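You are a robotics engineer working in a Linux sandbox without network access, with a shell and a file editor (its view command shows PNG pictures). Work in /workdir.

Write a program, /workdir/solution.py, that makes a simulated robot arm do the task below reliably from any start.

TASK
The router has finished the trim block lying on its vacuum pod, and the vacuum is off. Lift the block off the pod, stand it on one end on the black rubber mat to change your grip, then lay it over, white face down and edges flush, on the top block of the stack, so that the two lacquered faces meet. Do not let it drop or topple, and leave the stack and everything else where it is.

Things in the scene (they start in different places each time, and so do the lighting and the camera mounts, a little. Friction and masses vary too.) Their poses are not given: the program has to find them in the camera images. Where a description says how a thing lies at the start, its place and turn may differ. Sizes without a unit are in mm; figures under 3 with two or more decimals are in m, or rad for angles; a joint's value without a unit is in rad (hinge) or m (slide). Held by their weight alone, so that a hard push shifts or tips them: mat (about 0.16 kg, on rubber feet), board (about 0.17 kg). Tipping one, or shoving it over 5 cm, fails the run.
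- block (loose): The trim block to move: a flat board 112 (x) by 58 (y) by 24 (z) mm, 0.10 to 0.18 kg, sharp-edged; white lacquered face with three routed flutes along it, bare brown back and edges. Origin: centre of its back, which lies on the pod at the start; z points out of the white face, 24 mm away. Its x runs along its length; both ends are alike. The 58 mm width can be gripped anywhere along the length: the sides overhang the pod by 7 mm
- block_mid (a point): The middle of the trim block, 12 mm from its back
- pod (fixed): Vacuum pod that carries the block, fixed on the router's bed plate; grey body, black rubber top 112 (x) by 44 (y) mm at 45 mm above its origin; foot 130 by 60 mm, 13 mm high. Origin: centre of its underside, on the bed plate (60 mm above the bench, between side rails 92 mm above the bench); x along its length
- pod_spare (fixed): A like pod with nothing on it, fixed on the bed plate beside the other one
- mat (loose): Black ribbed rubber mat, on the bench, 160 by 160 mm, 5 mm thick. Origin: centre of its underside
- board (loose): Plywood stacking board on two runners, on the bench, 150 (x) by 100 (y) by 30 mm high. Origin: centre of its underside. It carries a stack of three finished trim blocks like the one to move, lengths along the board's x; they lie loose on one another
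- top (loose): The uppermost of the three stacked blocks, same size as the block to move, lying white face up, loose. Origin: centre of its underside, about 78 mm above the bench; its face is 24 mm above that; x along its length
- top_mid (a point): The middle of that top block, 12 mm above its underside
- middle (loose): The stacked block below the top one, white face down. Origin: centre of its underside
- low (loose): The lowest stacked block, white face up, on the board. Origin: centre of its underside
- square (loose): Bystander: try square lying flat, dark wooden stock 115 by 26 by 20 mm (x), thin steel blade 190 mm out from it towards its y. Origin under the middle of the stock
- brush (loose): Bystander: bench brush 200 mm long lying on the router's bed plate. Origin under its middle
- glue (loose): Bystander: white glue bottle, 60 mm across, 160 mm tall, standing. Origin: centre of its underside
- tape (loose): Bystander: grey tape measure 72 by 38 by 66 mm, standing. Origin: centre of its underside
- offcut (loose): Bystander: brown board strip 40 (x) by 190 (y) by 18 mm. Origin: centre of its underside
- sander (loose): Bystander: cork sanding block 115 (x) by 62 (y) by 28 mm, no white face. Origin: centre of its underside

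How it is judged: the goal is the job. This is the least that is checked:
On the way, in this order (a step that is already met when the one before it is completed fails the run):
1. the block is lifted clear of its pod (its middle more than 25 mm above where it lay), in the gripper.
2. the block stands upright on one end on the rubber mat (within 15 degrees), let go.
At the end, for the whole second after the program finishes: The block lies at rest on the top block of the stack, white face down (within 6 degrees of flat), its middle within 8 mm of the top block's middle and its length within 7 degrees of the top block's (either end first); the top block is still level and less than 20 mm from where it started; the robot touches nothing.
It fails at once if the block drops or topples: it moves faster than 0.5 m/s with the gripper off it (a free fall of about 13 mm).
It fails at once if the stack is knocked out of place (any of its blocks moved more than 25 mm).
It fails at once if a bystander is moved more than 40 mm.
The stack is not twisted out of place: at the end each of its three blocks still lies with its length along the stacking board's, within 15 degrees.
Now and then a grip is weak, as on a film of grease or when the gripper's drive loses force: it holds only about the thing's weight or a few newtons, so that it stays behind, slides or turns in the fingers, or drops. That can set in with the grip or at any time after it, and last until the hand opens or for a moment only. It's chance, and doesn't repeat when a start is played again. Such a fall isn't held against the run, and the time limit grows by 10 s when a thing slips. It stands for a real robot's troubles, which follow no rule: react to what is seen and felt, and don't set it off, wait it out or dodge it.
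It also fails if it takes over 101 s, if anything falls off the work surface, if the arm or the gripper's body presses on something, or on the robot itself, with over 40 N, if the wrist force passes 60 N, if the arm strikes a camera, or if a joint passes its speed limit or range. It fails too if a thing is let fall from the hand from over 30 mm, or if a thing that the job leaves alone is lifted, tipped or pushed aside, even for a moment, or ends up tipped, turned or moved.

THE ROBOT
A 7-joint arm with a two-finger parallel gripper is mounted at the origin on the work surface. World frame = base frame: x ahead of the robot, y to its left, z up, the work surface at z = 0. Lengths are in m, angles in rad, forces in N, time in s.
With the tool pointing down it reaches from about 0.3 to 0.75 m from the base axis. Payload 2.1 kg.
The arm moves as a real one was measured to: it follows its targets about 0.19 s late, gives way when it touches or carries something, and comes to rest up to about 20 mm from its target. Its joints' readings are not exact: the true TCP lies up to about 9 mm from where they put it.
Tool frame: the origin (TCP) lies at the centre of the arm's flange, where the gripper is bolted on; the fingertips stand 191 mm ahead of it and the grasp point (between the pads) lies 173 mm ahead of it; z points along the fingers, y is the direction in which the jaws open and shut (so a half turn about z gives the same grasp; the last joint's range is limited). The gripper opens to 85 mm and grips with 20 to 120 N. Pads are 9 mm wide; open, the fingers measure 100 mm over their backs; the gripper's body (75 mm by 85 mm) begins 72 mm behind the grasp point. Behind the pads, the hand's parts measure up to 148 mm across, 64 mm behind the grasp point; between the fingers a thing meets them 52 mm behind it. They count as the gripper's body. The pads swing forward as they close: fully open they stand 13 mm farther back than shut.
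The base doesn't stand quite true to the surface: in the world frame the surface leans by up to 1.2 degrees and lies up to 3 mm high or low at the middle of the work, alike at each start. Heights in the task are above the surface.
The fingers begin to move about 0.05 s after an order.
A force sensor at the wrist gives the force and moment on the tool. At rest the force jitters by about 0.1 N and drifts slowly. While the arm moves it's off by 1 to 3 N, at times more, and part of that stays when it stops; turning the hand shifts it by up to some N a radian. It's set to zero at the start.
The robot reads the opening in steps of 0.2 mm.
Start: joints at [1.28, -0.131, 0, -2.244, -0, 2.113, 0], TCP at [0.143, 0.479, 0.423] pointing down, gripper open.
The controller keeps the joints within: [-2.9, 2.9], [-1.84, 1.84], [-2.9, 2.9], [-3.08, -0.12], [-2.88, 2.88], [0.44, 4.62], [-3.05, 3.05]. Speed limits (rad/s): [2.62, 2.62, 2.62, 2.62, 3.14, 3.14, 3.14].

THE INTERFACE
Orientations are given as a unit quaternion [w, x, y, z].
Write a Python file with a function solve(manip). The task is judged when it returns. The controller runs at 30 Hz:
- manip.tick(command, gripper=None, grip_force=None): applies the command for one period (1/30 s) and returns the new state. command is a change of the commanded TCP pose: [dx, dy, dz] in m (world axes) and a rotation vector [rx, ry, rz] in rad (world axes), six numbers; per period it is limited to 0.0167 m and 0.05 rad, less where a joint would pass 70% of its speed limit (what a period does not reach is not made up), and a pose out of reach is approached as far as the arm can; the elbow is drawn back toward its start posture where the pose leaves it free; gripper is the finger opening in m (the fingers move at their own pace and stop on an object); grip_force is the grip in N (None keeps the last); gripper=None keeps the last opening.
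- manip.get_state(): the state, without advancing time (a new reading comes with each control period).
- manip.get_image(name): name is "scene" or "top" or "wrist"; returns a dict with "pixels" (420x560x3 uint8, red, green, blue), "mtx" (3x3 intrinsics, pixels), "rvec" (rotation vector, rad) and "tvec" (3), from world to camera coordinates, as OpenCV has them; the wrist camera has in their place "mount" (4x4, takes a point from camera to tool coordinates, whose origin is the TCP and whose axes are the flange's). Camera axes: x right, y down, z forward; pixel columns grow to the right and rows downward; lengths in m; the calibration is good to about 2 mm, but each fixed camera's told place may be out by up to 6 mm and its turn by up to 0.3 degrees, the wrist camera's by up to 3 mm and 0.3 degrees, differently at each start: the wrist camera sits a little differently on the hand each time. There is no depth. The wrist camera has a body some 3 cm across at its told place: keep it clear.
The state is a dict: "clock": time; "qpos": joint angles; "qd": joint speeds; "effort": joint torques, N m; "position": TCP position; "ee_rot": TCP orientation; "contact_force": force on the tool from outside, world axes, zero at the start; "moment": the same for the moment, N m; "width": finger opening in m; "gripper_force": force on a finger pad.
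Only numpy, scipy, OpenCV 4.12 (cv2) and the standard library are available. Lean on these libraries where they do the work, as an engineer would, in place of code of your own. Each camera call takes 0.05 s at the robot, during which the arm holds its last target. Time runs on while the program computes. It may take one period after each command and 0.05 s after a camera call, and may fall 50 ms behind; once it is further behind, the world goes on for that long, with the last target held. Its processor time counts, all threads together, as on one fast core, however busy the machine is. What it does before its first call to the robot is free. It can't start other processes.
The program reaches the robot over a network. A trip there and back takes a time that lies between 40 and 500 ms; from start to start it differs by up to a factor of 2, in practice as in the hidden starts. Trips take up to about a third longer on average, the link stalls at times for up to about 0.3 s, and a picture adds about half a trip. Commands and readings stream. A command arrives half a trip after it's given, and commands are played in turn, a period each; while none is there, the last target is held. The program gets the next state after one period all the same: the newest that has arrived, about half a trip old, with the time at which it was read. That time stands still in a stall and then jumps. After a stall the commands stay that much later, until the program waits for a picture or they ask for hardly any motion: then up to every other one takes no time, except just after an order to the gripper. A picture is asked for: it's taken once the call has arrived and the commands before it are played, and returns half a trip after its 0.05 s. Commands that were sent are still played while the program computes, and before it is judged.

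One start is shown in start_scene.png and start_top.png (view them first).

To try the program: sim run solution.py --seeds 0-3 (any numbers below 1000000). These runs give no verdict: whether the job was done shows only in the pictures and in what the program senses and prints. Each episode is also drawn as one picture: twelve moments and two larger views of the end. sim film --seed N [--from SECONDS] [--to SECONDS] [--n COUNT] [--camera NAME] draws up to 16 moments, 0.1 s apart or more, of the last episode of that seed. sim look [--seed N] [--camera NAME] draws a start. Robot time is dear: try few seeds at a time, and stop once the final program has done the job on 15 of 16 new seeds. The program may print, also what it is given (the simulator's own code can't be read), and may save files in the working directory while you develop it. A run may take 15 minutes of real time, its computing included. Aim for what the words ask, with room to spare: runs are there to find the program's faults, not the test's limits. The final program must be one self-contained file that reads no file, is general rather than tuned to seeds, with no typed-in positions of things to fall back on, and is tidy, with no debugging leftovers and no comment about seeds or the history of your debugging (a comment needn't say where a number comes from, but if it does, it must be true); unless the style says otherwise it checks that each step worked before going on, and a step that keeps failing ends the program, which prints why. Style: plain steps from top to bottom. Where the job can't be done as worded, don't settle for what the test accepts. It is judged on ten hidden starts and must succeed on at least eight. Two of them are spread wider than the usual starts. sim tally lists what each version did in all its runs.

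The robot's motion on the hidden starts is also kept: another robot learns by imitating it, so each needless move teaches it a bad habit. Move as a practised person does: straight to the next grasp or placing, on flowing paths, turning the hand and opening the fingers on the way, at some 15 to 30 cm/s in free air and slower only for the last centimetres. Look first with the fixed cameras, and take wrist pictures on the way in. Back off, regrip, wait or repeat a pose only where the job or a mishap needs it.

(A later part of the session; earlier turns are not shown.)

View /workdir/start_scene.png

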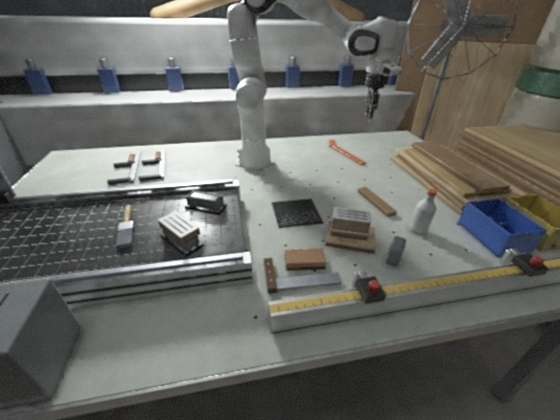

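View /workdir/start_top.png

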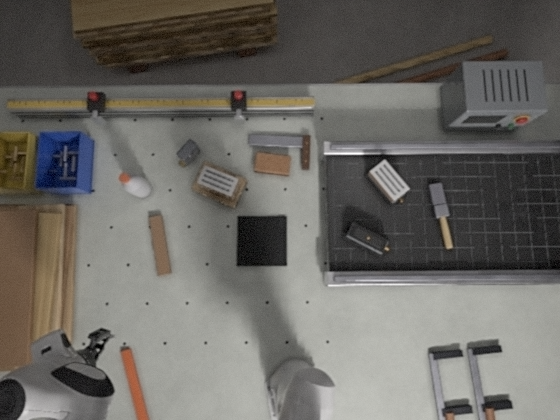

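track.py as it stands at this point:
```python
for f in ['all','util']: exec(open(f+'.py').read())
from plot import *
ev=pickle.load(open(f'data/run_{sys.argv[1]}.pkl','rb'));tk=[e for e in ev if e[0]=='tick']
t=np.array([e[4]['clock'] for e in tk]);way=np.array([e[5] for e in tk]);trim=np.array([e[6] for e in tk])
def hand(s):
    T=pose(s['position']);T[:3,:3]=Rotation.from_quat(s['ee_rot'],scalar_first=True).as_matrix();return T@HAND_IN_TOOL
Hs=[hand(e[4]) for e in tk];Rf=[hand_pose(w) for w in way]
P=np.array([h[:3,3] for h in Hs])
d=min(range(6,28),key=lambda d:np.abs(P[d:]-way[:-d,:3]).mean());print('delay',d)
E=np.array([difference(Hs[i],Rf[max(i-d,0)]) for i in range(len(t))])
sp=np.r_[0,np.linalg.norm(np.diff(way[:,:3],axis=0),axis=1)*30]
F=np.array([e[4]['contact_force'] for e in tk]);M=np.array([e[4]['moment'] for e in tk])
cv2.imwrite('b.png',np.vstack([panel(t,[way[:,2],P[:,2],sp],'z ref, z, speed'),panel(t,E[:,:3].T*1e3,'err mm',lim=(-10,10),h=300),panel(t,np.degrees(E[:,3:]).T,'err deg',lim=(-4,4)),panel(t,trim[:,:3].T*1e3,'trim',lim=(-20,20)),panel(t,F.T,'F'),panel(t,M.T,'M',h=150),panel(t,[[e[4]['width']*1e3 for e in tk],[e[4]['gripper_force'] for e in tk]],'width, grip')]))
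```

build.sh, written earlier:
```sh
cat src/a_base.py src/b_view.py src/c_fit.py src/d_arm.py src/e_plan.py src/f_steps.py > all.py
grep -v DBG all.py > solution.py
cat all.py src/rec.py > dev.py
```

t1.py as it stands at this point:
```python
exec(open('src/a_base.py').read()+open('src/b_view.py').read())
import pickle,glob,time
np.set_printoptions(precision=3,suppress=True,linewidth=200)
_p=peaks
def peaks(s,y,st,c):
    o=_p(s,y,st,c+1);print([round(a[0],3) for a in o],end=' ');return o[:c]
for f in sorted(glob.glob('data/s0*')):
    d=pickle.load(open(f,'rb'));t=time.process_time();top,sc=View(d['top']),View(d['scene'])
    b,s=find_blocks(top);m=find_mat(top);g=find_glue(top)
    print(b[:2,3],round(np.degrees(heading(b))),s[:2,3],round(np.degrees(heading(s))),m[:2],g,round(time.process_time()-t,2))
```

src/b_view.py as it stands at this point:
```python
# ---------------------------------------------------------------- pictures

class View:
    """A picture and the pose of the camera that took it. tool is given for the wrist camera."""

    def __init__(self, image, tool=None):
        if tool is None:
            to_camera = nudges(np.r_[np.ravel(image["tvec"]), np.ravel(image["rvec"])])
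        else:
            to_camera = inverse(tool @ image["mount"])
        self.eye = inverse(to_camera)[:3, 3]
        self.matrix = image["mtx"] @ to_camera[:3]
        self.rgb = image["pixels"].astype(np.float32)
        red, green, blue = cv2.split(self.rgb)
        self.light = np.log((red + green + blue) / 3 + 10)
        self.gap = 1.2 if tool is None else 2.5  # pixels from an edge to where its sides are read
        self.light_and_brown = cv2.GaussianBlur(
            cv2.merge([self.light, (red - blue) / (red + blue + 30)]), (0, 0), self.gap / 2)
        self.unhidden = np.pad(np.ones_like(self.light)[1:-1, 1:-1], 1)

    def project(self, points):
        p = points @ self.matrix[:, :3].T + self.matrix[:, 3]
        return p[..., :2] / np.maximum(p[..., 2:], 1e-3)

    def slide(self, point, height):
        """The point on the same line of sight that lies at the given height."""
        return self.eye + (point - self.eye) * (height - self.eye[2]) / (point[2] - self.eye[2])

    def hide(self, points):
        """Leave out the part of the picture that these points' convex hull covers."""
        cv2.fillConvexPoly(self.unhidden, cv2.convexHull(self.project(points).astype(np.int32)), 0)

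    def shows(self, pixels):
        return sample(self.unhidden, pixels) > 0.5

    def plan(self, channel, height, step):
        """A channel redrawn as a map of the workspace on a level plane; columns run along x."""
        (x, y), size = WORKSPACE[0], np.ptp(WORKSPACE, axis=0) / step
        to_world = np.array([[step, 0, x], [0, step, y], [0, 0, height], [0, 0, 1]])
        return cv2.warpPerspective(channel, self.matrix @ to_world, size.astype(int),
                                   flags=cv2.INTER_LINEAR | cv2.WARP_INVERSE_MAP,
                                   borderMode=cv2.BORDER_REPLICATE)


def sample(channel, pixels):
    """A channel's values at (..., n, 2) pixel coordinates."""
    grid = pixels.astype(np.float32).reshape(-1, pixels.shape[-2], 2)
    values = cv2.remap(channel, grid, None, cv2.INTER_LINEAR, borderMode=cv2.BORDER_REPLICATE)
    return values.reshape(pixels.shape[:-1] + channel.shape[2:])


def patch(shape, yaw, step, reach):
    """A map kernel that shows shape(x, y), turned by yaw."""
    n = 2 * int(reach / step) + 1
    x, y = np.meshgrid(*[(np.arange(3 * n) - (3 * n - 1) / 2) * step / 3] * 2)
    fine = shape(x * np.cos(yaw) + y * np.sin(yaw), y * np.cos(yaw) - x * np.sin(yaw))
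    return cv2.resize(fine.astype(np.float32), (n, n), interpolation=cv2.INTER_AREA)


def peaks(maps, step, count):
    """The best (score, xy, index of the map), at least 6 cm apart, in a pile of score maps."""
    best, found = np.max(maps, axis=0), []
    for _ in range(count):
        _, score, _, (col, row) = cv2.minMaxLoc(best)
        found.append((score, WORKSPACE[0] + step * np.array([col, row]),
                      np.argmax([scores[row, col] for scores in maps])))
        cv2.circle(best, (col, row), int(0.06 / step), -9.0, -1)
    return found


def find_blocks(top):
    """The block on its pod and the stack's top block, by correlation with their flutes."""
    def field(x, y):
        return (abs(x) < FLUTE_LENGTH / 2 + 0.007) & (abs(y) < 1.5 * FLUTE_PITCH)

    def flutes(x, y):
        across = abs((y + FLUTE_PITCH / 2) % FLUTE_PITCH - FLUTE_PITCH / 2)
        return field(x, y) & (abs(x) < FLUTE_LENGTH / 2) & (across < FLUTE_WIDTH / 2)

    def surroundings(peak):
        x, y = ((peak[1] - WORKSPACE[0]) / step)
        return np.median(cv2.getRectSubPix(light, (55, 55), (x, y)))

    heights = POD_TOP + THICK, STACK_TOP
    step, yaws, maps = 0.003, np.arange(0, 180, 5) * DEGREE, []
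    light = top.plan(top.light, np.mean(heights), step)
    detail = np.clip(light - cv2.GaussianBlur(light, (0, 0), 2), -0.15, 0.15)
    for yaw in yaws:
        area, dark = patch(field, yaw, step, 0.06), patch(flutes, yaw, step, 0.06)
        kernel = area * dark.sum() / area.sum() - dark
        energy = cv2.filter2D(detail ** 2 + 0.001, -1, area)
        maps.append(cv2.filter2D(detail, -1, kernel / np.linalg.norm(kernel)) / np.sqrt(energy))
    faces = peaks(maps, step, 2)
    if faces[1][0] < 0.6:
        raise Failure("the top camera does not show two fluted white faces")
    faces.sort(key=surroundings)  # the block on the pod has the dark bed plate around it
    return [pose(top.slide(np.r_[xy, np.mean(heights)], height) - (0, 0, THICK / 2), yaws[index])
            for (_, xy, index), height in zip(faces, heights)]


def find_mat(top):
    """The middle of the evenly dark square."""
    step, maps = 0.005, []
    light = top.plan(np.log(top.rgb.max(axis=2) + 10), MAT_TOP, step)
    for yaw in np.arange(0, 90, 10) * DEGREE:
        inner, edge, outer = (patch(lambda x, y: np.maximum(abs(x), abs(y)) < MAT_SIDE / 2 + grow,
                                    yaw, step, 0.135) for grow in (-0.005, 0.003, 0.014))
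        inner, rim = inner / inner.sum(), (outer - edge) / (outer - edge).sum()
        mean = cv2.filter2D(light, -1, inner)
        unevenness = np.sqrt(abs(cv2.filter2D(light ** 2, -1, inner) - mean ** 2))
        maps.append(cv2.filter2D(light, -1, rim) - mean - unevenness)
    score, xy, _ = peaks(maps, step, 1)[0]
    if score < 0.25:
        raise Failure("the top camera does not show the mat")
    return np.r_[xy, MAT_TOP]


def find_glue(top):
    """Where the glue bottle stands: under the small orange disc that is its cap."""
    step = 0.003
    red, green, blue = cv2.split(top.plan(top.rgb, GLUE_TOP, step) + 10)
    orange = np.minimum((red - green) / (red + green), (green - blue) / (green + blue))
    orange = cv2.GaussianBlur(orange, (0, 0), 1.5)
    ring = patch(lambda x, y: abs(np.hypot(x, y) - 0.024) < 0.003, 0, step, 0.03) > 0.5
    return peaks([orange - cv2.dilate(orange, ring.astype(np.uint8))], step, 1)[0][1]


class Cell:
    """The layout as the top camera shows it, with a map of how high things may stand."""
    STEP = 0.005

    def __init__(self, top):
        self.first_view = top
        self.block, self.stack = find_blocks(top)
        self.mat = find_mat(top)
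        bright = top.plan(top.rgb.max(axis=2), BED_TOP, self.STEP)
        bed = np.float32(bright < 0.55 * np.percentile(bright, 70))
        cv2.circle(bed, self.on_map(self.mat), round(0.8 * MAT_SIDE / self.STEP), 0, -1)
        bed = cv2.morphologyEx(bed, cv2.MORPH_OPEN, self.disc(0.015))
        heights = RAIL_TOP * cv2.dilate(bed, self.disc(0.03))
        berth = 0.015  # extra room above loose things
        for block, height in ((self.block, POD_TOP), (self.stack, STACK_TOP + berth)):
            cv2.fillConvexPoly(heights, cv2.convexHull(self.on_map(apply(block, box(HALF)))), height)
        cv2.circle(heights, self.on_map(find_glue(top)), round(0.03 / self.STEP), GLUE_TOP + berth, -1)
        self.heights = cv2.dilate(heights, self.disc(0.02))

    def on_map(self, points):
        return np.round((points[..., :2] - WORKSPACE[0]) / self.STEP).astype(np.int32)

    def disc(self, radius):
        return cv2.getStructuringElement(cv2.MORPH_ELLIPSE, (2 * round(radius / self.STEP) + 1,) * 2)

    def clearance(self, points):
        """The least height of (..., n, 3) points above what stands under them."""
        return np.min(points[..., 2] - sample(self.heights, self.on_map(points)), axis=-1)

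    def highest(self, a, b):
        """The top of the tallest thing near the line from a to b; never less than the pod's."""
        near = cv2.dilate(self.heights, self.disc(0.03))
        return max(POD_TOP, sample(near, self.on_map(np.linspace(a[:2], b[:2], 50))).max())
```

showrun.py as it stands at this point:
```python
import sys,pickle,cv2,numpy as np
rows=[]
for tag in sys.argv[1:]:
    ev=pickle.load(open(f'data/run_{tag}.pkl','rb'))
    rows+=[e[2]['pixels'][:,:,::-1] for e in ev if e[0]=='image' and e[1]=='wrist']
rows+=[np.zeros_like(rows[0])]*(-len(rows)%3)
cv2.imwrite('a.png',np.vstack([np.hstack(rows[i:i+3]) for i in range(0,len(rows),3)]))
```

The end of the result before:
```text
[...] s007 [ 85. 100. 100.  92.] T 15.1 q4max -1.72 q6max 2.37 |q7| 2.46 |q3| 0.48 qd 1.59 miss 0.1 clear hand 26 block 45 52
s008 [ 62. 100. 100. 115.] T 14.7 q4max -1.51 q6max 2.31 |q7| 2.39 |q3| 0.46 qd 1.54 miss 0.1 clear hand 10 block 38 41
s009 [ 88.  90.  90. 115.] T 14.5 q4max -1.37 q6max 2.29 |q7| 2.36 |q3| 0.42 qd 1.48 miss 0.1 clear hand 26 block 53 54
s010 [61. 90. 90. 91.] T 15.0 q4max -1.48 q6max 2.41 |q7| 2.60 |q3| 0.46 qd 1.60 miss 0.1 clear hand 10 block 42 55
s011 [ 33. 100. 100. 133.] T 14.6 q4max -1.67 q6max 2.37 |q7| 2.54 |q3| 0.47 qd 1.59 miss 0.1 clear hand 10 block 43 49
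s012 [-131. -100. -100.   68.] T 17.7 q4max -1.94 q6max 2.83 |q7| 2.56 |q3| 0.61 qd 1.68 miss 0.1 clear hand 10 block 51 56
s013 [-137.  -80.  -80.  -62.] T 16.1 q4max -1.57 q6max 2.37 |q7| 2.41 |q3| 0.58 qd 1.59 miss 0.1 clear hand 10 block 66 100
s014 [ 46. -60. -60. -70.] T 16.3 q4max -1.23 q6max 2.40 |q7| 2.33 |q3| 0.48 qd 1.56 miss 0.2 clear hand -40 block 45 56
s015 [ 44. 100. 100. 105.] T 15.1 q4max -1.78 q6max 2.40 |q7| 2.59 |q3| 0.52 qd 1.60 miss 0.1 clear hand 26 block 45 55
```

```bash
cd /workdir; python3 - <<'E'
s=open('t9.py').read().split('rng=np')[0].replace("    def bc(","    c=cell.clearance(apply(H,HAND_POINTS));i=c.argmin();P=apply(H[i],HAND_POINTS);k=np.argmin([cell.clearance(p[None]) for p in P]);print(i,len(c),a.W[i],HAND_POINTS[k],P[k],find_glue(cell.first_view),w2)\n    def bc(")
exec(s);dry(Cell(View(pickle.load(open('data/s014.pkl','rb'))['top'])))
E
```

```text
285 492 [ 0.604  0.37   0.104 -1.047 -0.749 -0.   ] [-0.018 -0.074 -0.059] [0.641 0.453 0.135] [0.64  0.504] [ 0.613  0.353  0.081 -1.047 -0.785 -0.   ]
[ 65. -60. -60. -65.] T 16.4 q4max -1.23 q6max 2.44 |q7| 2.33 |q3| 0.47 qd 1.58 miss 0.2 clear hand -40 block 45 59
```

```bash
cd /workdir; python3 - <<'E'
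s=open('src/b_view.py').read()
s=s.replace('''        cv2.circle(heights, self.on_map(find_glue(top)), round(0.03 / self.STEP), GLUE_TOP + berth, -1)
''','''        glue = self.on_map(find_glue(top))
        for radius, height in ((0.055, GLUE_TOP - 2 * berth), (0.03, GLUE_TOP + berth)):
            cv2.circle(heights, glue, round(radius / self.STEP), height, -1)
''')
open('src/b_view.py','w').write(s)
E
sh build.sh; python3 t9.py | head -16; sim run dev.py --seeds 12,14,2,9
```

```text
s000 [ 65.  90.  90. 105.] T 14.8 q4max -1.52 q6max 2.38 |q7| 2.50 |q3| 0.47 qd 1.60 miss 0.1 clear hand 17 block 42 44
s001 [ 50. 140. 140. 140.] T 16.3 q4max -1.26 q6max 2.38 |q7| 2.64 |q3| 0.50 qd 1.59 miss 0.2 clear hand 50 block 23 104
s002 [ 60. -60. -60. -70.] T 15.8 q4max -1.87 q6max 2.50 |q7| 2.44 |q3| 0.47 qd 1.60 miss 0.1 clear hand 35 block 66 46
s003 [ 65. 100. 100. 100.] T 14.4 q4max -2.06 q6max 2.37 |q7| 2.51 |q3| 0.47 qd 1.60 miss 0.1 clear hand 21 block 55 43
s004 [ 45. 100. 100. 125.] T 14.9 q4max -1.49 q6max 2.31 |q7| 2.39 |q3| 0.46 qd 1.52 miss 0.2 clear hand 14 block 42 54
s005 [ 35. 130. 130.  95.] T 15.8 q4max -1.84 q6max 2.36 |q7| 2.50 |q3| 0.73 qd 1.60 miss 0.1 clear hand 50 block 30 103
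s006 [ 50.  90.  90. 130.] T 15.2 q4max -1.27 q6max 2.39 |q7| 2.55 |q3| 0.49 qd 1.60 miss 0.1 clear hand 10 block 42 61
s007 [ 75. 100. 100.  80.] T 15.1 q4max -1.64 q6max 2.45 |q7| 2.47 |q3| 0.47 qd 1.59 miss 0.1 clear hand 26 block 45 52
s008 [ 65. 100. 100. 100.] T 14.5 q4max -1.60 q6max 2.31 |q7| 2.40 |q3| 0.45 qd 1.55 miss 0.1 clear hand 10 block 43 44
s009 [ 75.  90.  90. 120.] T 14.6 q4max -1.26 q6max 2.29 |q7| 2.36 |q3| 0.43 qd 1.48 miss 0.1 clear hand 26 block 53 55
s010 [ 70.  90.  90. 110.] T 14.9 q4max -1.77 q6max 2.41 |q7| 2.60 |q3| 0.46 qd 1.60 miss 0.1 clear hand 10 block 43 55
s011 [ 40. 100. 100. 115.] T 14.4 q4max -1.83 q6max 2.37 |q7| 2.51 |q3| 0.46 qd 1.59 miss 0.1 clear hand 10 block 44 44
s012 [-140. -100. -100.   65.] T 17.8 q4max -1.97 q6max 2.87 |q7| 2.55 |q3| 0.64 qd 1.69 miss 0.1 clear hand 10 block 50 55
s013 [-145.   90.   90.  130.] T 18.4 q4max -1.44 q6max 2.65 |q7| 2.41 |q3| 0.59 qd 1.65 miss 0.1 clear hand 10 block 38 50
s014 [ 65. -60. -60. -65.] T 16.4 q4max -1.23 q6max 2.44 |q7| 2.33 |q3| 0.47 qd 1.58 miss 0.2 clear hand -40 block 45 59
s015 [ 50. 100. 100. 120.] T 15.1 q4max -1.45 q6max 2.40 |q7| 2.58 |q3| 0.50 qd 1.60 miss 0.1 clear hand 26 block 45 56
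seed 12: ran (31.96 s, 1.42 s of it while the program computed)
  peaks (forces smoothed over 0.04 s; joint_speed as a share of its limit): {'wrist_N': 7.03, 'joint_speed': 0.55}
  printed:
      fit rest 6.5 0.87 634 [5.1 4.9 3.4] [-0.4 -1.2  0.7]
      fit held 12.0 0.71 584 [-1.6 -0.9 -1.1] [0.3 0.4 0.7]
      fit held 12.0 0.71 576 [-1.9 -0.9 -1.8] [0.4 1.  0.6]
      fit rest 18.1 0.76 228 [-2.3 -7.4 -7.9] [ 1.  -0.9  0. ]
      fit held 25.1 0.78 305 [-1.9 -0.5 -0.5] [-0.  -0.6  0.1]
      fit held 25.1 0.78 305 [-1.8 -0.5 -0.5] [-0.  -0.7  0.1]
      fit rest 25.1 0.66 321 [-2.  -6.7  3.9] [-0.2 -0.3  1.7]
    DBG stack [ 0.0022 -0.0053 -0.0646  0.0026 -0.0091  0.0456]
    DBG touch [ 0.0017 -0.0011 -0.0008  0.0033 -0.0048 -0.0015]
      fit rest 30.4 0.81 246 [0.2 0.6 2.9] [ 0.4  0.2 -0.2]
    DBG final [ 0.0011 -0.001  -0.0037 -0.0097  0.0008  0.0014]
    The block lies on the stack, 1.5 mm and 0.6 degrees from flush.
    TAG 27841
seed 14: ran (29.46 s, 1.62 s of it while the program computed)
  peaks (forces smoothed over 0.04 s; joint_speed as a share of its limit): {'wrist_N': 5.39, 'joint_speed': 0.51}
  printed:
      fit rest 4.7 0.87 629 [ -4.4 -12.2   7.5] [0.4 0.8 2.2]
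      fit held 11.7 0.75 629 [-2.4  0.3 -4.9] [ 0.  -3.3  0.1]
      fit held 11.7 0.75 630 [-2.3  0.3 -4.9] [ 0.  -3.3  0.1]
      fit rest 17.1 0.73 204 [-7.9 -5.4 -4.7] [-0.8 -1.  -0.1]
      fit held 22.6 0.73 270 [0.2 0.1 1. ] [0.3 0.6 0.2]
      fit held 22.6 0.73 270 [0.2 0.1 1. ] [0.3 0.7 0.2]
      fit rest 22.6 0.57 213 [5.8 5.8 5.7] [-0.8  0.9  0.3]
      fit rest 22.6 0.58 221 [5.3 5.7 5.2] [-1.1  1.8  0.3]
      fit rest 22.6 0.59 226 [-0.5 -0.2 -0.6] [-0.4  1.  -0.1]
    DBG stack [ 0.0128 -0.0075 -0.062  -0.0139  0.0042  0.0134]
    DBG touch [ 0.0012  0.0005  0.0019 -0.0016 -0.0051  0.0008]
      fit rest 27.9 0.81 252 [-0.9 -0.5  1.4] [ 0.5 -0.2  0.1]
    DBG final [ 0.0011 -0.0005  0.0005 -0.0285 -0.0265 -0.0002]
    The block lies on the stack, 1.2 mm and 2.2 degrees from flush.
    TAG 19675
seed 2: ran (29.36 s, 1.27 s of it while the program computed)
  peaks (forces smoothed over 0.04 s; joint_speed as a share of its limit): {'wrist_N': 5.1, 'joint_speed': 0.52}
  printed:
      fit rest 4.8 0.9 666 [-3.5 -3.1  6.7] [ 0.5  0.4 -1.2]
      fit held 11.6 0.72 599 [-1.8  0.2 -1.8] [-0.2  0.4 -0.2]
      fit held 11.6 0.72 597 [-1.8  0.2 -1.8] [-0.3  0.5 -0.2]
      fit rest 17.1 0.84 261 [-6.8 -6.5 -4. ] [-0.1  0.  -0. ]
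      fit held 22.6 0.76 295 [-1.   0.1 -0.6] [-0.  -0.5  0. ]
      fit held 22.6 0.76 295 [-1.   0.2 -0.6] [-0.  -0.5  0. ]
      fit rest 22.6 0.62 271 [5.1 1.5 6. ] [-0.5  0.4  3.4]
    DBG stack [ 0.0067 -0.0045 -0.0581  0.0015  0.0126  0.0571]
    DBG touch [ 0.0008 -0.0003 -0.0005 -0.0071 -0.0021 -0.0004]
      fit rest 27.8 0.82 252 [-3.7 -0.5  0.6] [ 0.5 -0.5  0.7]
    DBG final [ 0.0018 -0.0039 -0.0011 -0.0155 -0.0066 -0.0119]
    The block lies on the stack, 4.3 mm and 1.2 degrees from flush.
    TAG 19203
seed 9: ran (30.1 s, 1.79 s of it while the program computed)
  peaks (forces smoothed over 0.04 s; joint_speed as a share of its limit): {'wrist_N': 7.39, 'joint_speed': 0.45}
  printed:
      fit rest 5.1 0.86 626 [-3.7 -2.9  8.1] [0.5 0.8 1.8]
      fit held 10.7 0.72 599 [-2.8  1.2 -2.9] [ 0.2  0.1 -0.1]
      fit held 10.7 0.72 599 [-2.8  1.2 -2.9] [ 0.2  0.2 -0.1]
      fit rest 17.0 0.81 257 [ 5.9 -4.1 -4.5] [-0.4  1.3 -0.5]
      fit held 22.7 0.69 242 [-3.4  1.2 -2.1] [ 0.4 -1.2 -0.7]
      fit held 22.7 0.69 243 [-3.4  1.2 -2.1] [ 0.4 -1.2 -0.7]
      fit rest 22.7 0.56 216 [-2.1  3.7  1.8] [ 0.1 -0.1  1. ]
      fit rest 22.7 0.55 207 [-1.8  3.7  2.1] [ 0.1 -0.6  1.1]
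      fit rest 22.7 0.56 218 [-0.1  0.   0.1] [ 0.1 -0.   0. ]
    DBG stack [ 0.0011 -0.0022 -0.0614  0.0062  0.0038  0.0088]
    DBG touch [ 0.0006  0.0001 -0.0012  0.0021 -0.001   0.0005]
      fit rest 28.5 0.77 225 [2.2 0.5 2.2] [-0.3  0.4  0.4]
    DBG final [ 0.0013 -0.0021 -0.0035 -0.0085 -0.0037 -0.0066]
    The block lies on the stack, 2.4 mm and 0.7 degrees from flush.
    TAG 49410
seed 2 drawn, picture: /workdir/pics/film_32_2.png
seed 9 drawn, picture: /workdir/pics/film_32_9.png
seed 12 drawn, picture: /workdir/pics/film_32_12.png
seed 14 drawn, picture: /workdir/pics/film_32_14.png
4 run
```

```bash
cd /workdir; cp data/run_27841.pkl data/run_c12.pkl; cp data/run_19675.pkl data/run_c14.pkl; cp data/run_19203.pkl data/run_c2.pkl; cp data/run_49410.pkl data/run_c9.pkl; cat > showend.py <<'E'
for f in ['all','util']: exec(open(f+'.py').read())
ims=[[],[]]
for tag in sys.argv[1:]:
    ev=pickle.load(open(f'data/run_{tag}.pkl','rb'));V=wrist_views(tag)[1];k=-1;F={}
    for e in ev:
        if e[0]=='image' and e[1]=='wrist':k+=1
        if e[0]=='fit':F.setdefault(k,{}).setdefault(e[5] is None,e[2])
    ims[0].append(draw(V[-2][0],list(F[k-1].values()),z=3,size=(190,330),c=(235,165)));ims[1].append(draw(V[-1][0],list(F[k].values()),z=3,size=(190,330),c=(235,165)))
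sheet(ims[0]+ims[1],len(ims[0]))
E
python3 showend.py c12 c14 c2 c9; python3 track.py c2
```

View /workdir/a.png

View /workdir/b.png

```text
delay 14
```

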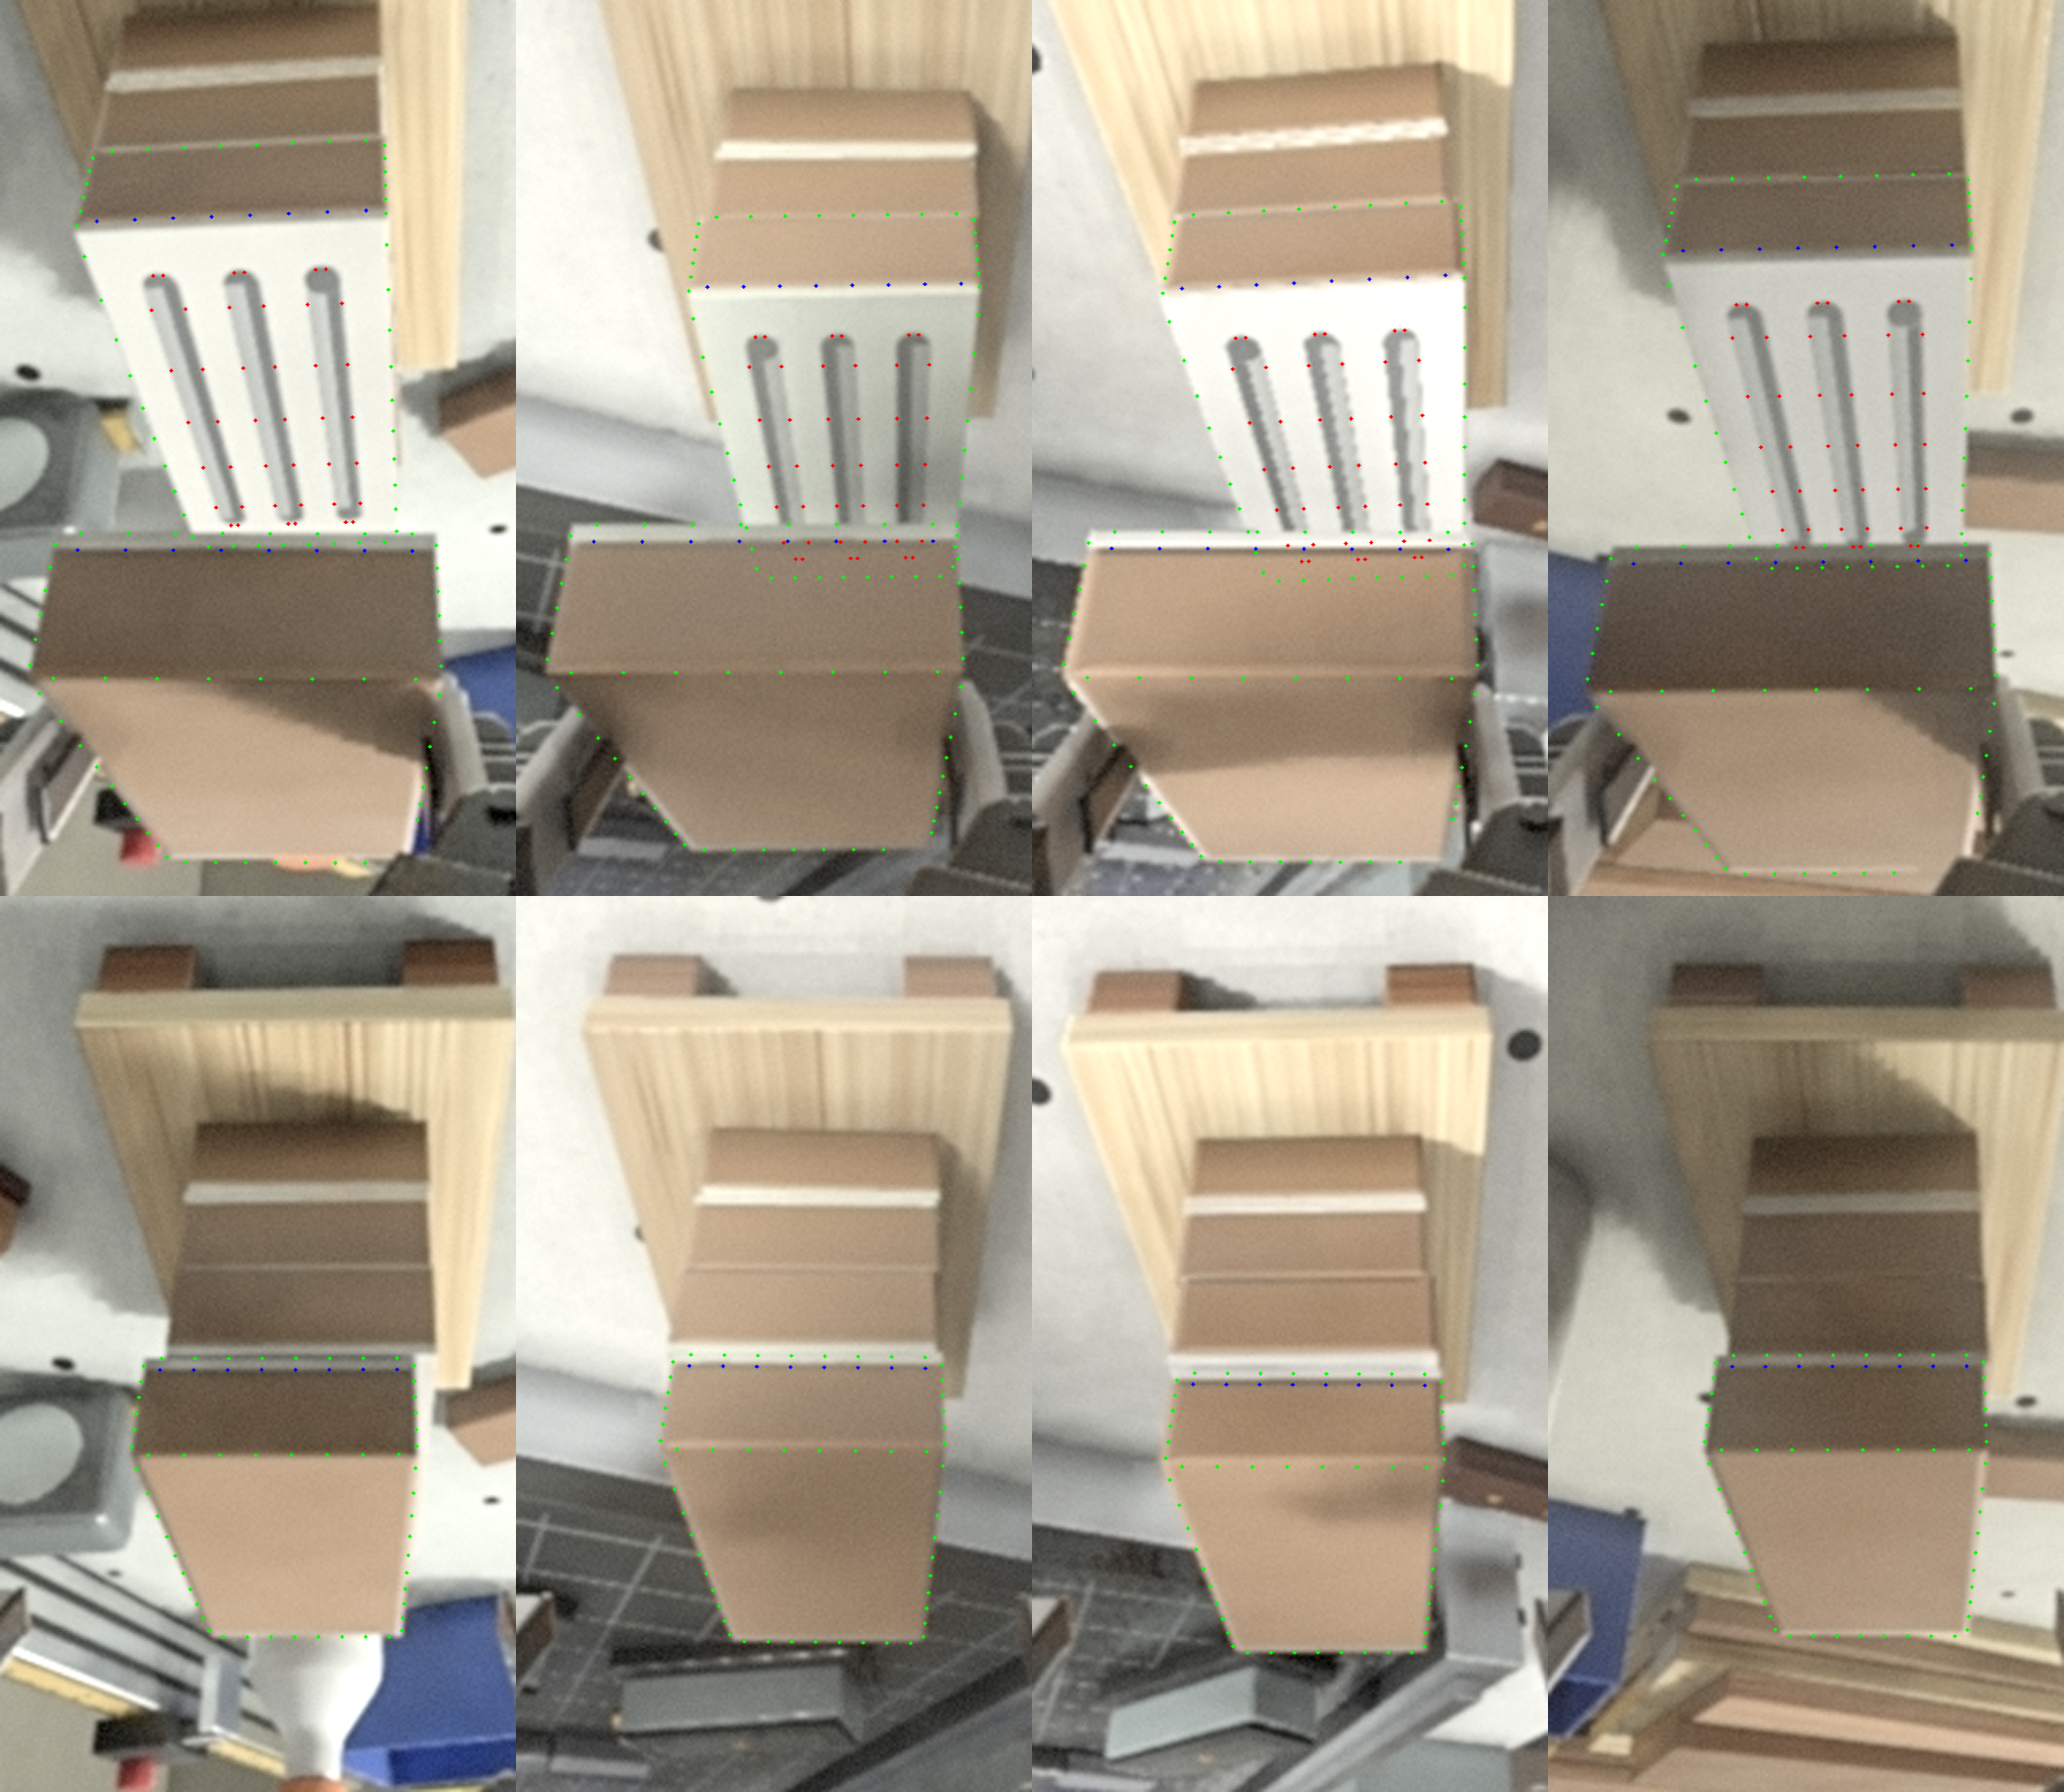

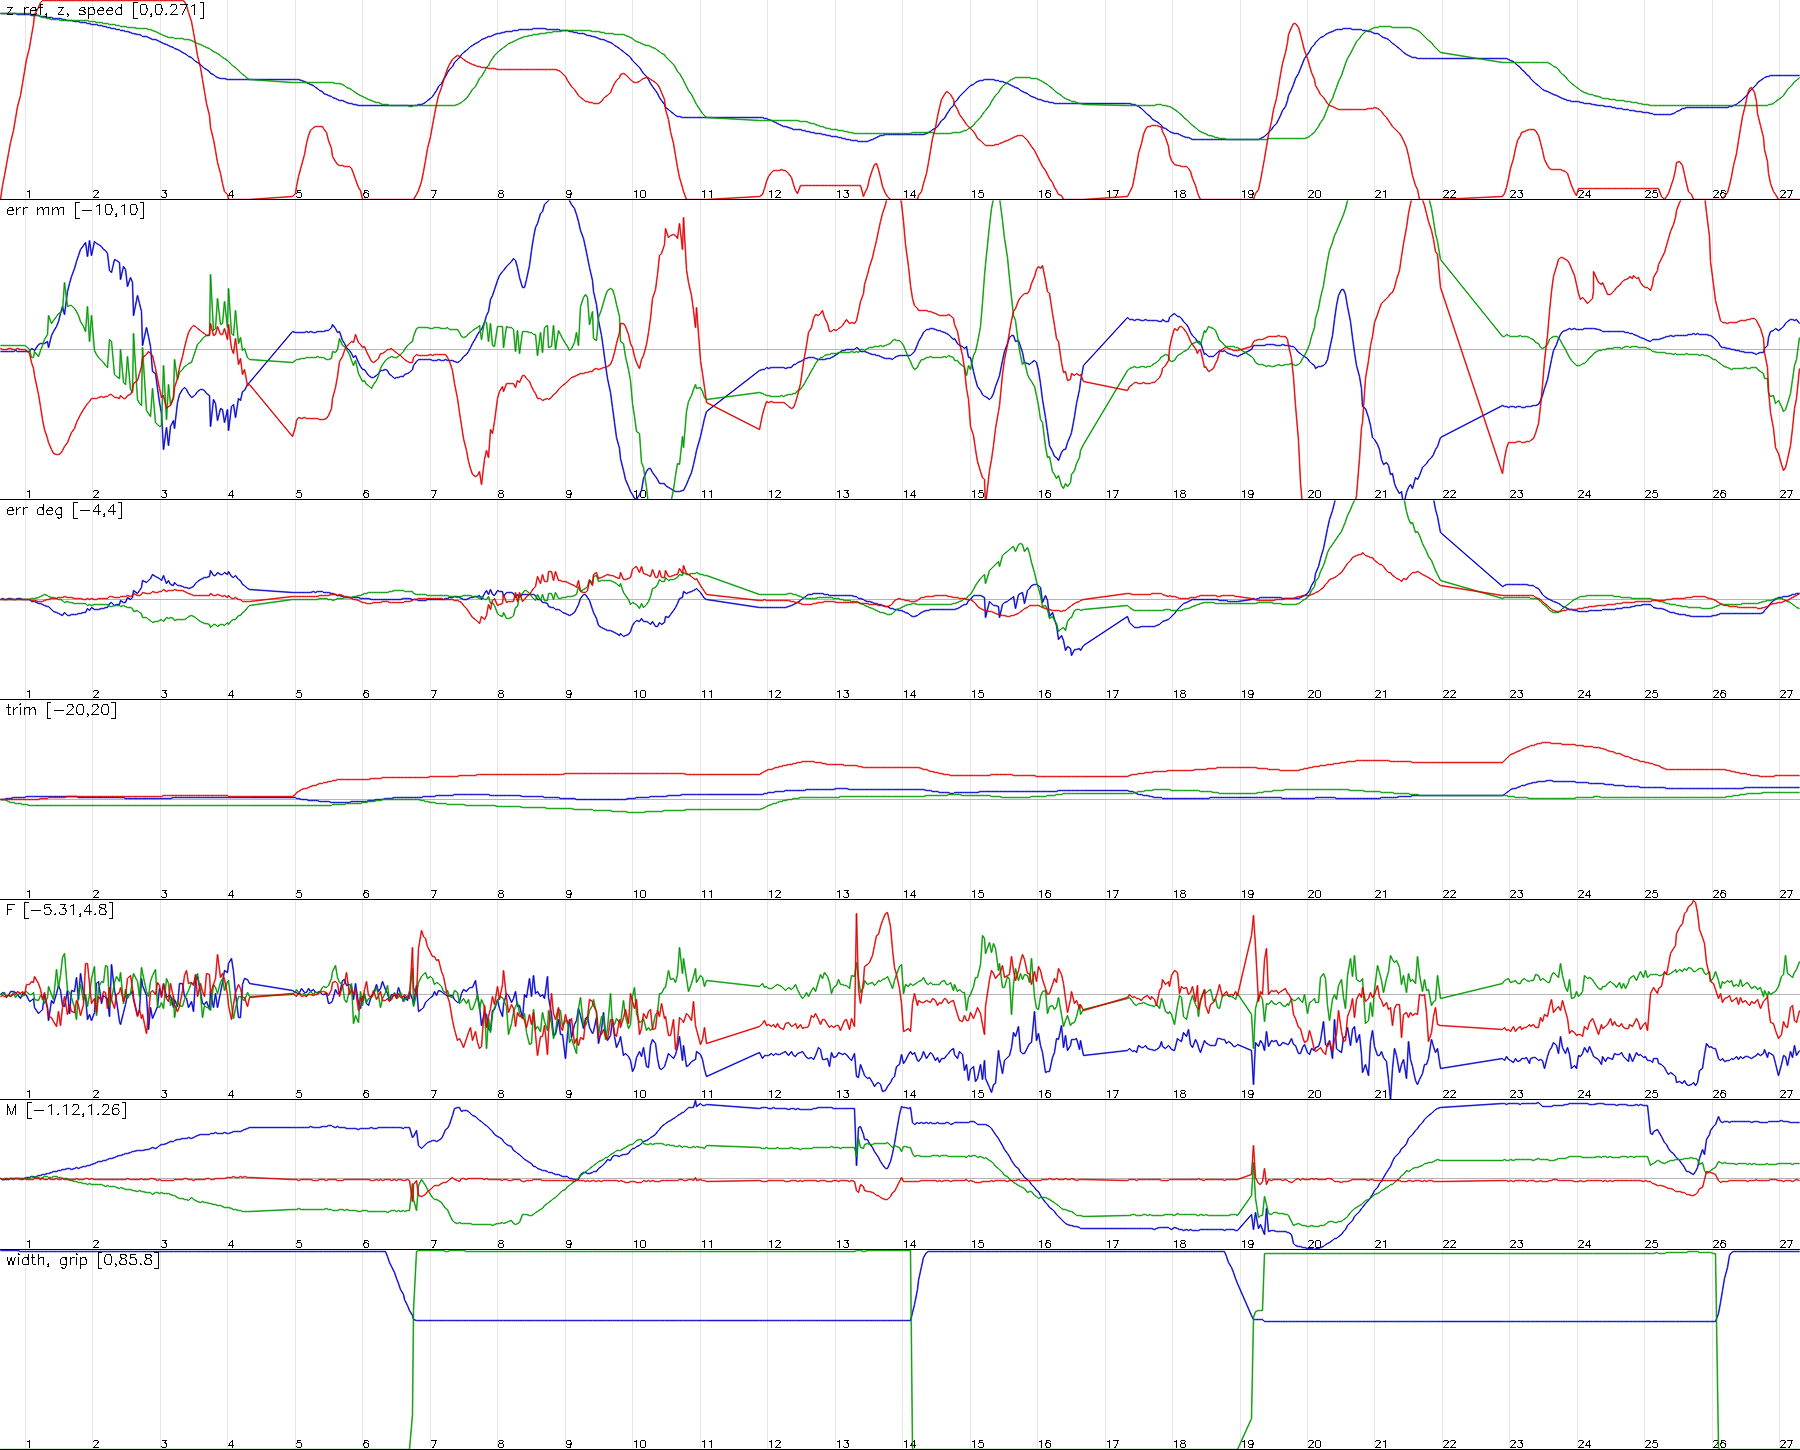

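```bash
cd /workdir; cat > t10.py <<'E'
for f in ['all','util']: exec(open(f+'.py').read())
ims=[]
for tag in sys.argv[1:]:
    ev=pickle.load(open(f'data/run_{tag}.pkl','rb'));V=wrist_views(tag)[1];k=-1;F={};I=[]
    for i,e in enumerate(ev):
        if e[0]=='image' and e[1]=='wrist':k+=1;I.append(i)
        if e[0]=='fit':F.setdefault(k,{}).setdefault(e[5] is None,e[2])
    top=F[k-1][True];blk=F[k][True];v=V[-1][0];v.hide(apply(blk,box(HALF)))
    t2=fit_block(v,top,np.r_[.01,.01,.008,np.array([1,1,2])*DEGREE])
    print(tag,'top moved',rel(top,t2),'block on old',rel(top@FACE_TO_FACE,blk),'block on new',rel(t2@FACE_TO_FACE,blk),agreement(v,t2)[0].round(2))
    i=I[-2];st=[e[4] for e in ev[i-14:i] if e[0]=='tick'][::4]+[ev[i+1][1]]+[e[4] for e in ev[i:I[-1]] if e[0]=='tick'][::25]
    if tag=='c12':
        for s in st: print('  ',round(s['clock'],2),s['qpos'],s['qd'],s['position'])
    v.unhidden[:]=1;ims.append(draw(v,[t2],z=3,size=(150,150),c=(235,150)))
sheet(ims,4)
E
python3 t10.py c12 c14 c2 c9 b1 b13 b6 a0
```

View /workdir/a.png

```text
c12 top moved [-2.6  1.4 -2.5 -0.4  0.1 -2. ] block on old [ 0.5 -1.4  3.7  0.2  0.5 -0.1] block on new [-2.1 -2.9  1.2 -0.2  0.4 -2.1] 0.48
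   24.16 [ 0.28   0.05   0.139 -2.323  1.094  2.813 -1.46 ] [-0.007  0.19  -0.08   0.237  0.809 -0.448 -1.338] [0.502 0.176 0.348]
   24.29 [ 0.272  0.078  0.129 -2.293  1.179  2.739 -1.617] [-0.111  0.223 -0.06   0.224  0.51  -0.577 -1.05 ] [0.509 0.176 0.339]
   24.43 [ 0.256  0.109  0.123 -2.264  1.238  2.674 -1.743] [-0.122  0.242 -0.034  0.19   0.363 -0.384 -0.797] [0.516 0.174 0.329]
   24.55 [ 0.243  0.138  0.12  -2.244  1.274  2.641 -1.822] [-0.07   0.213 -0.007  0.13   0.222 -0.151 -0.469] [0.522 0.172 0.32 ]
   25.1 [ 0.239  0.17   0.12  -2.221  1.307  2.633 -1.882] [ 0.    -0.    -0.001  0.003  0.003 -0.001 -0.003] [0.528 0.172 0.311]
   25.48 [ 0.239  0.171  0.12  -2.221  1.307  2.633 -1.883] [ 0.    -0.     0.    -0.001 -0.     0.     0.   ] [0.528 0.172 0.311]
   26.31 [ 0.227  0.198  0.118 -2.219  1.346  2.614 -1.96 ] [-0.06   0.191 -0.005  0.033  0.148 -0.039 -0.317] [0.529 0.167 0.295]
   27.14 [ 0.217  0.302  0.118 -2.184  1.431  2.616 -2.098] [ 0.     0.03   0.     0.015  0.032  0.006 -0.041] [0.534 0.162 0.25 ]
   27.98 [ 0.217  0.32   0.119 -2.174  1.459  2.622 -2.131] [-0.001  0.008  0.006  0.009  0.037  0.002 -0.029] [0.536 0.163 0.243]
   28.8 [ 0.216  0.322  0.122 -2.174  1.453  2.622 -2.126] [ 0.001  0.002 -0.001 -0.004 -0.003  0.     0.001] [0.536 0.164 0.242]
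   29.64 [ 0.181  0.261  0.118 -2.214  1.387  2.59  -2.081] [-0.13  -0.348 -0.067 -0.207 -0.236 -0.181  0.168] [0.532 0.145 0.261]
c14 top moved [-0.4 -0.4 -0.4 -0.1  0.   0.1] block on old [-0.9  0.7  0.  -0.2 -1.1  0.2] block on new [-1.3  1.1 -0.4 -0.3 -1.1  0.3] 0.39
c2 top moved [-1.1  0.3 -0.8 -0.1  0.1  0.2] block on old [-4.3  0.1  1.1 -0.  -1.   0.7] block on new [-5.4 -0.3  0.2 -0.1 -1.1  0.9] 0.42
c9 top moved [-0.9  1.4 -2.2  0.  -0.  -0.1] block on old [ 2.5 -0.   3.4 -0.2  0.5  0.3] block on new [ 1.6 -1.5  1.2 -0.1  0.5  0.2] 0.4
b1 top moved [ 0.5  2.1 -3.3  0.1 -0.   0.9] block on old [ 2.8  0.8  3.5 -1.4  1.2 -0.8] block on new [ 3.3 -1.2  0.3 -1.4  1.2  0.1] 0.42
b13 top moved [-0.4  2.5 -0.6  0.  -0.   0.7] block on old [ 0.5  1.3  3.4  0.6  1.7 -0. ] block on new [ 0.1 -1.2  2.9  0.6  1.7  0.7] 0.45
b6 top moved [ 1.2  2.7 -4.2 -0.   0.   1.5] block on old [ 0.7  1.   5.8  0.4  0.8 -0. ] block on new [ 2.  -1.6  1.5  0.3  0.8  1.5] 0.4
a0 top moved [-0.   2.3 -2.6  0.1 -0.  -0.3] block on old [-0.9  0.7  2.7 -0.8  1.  -0.9] block on new [-1.  -1.6  0.1 -0.7  1.  -1.2] 0.44
```

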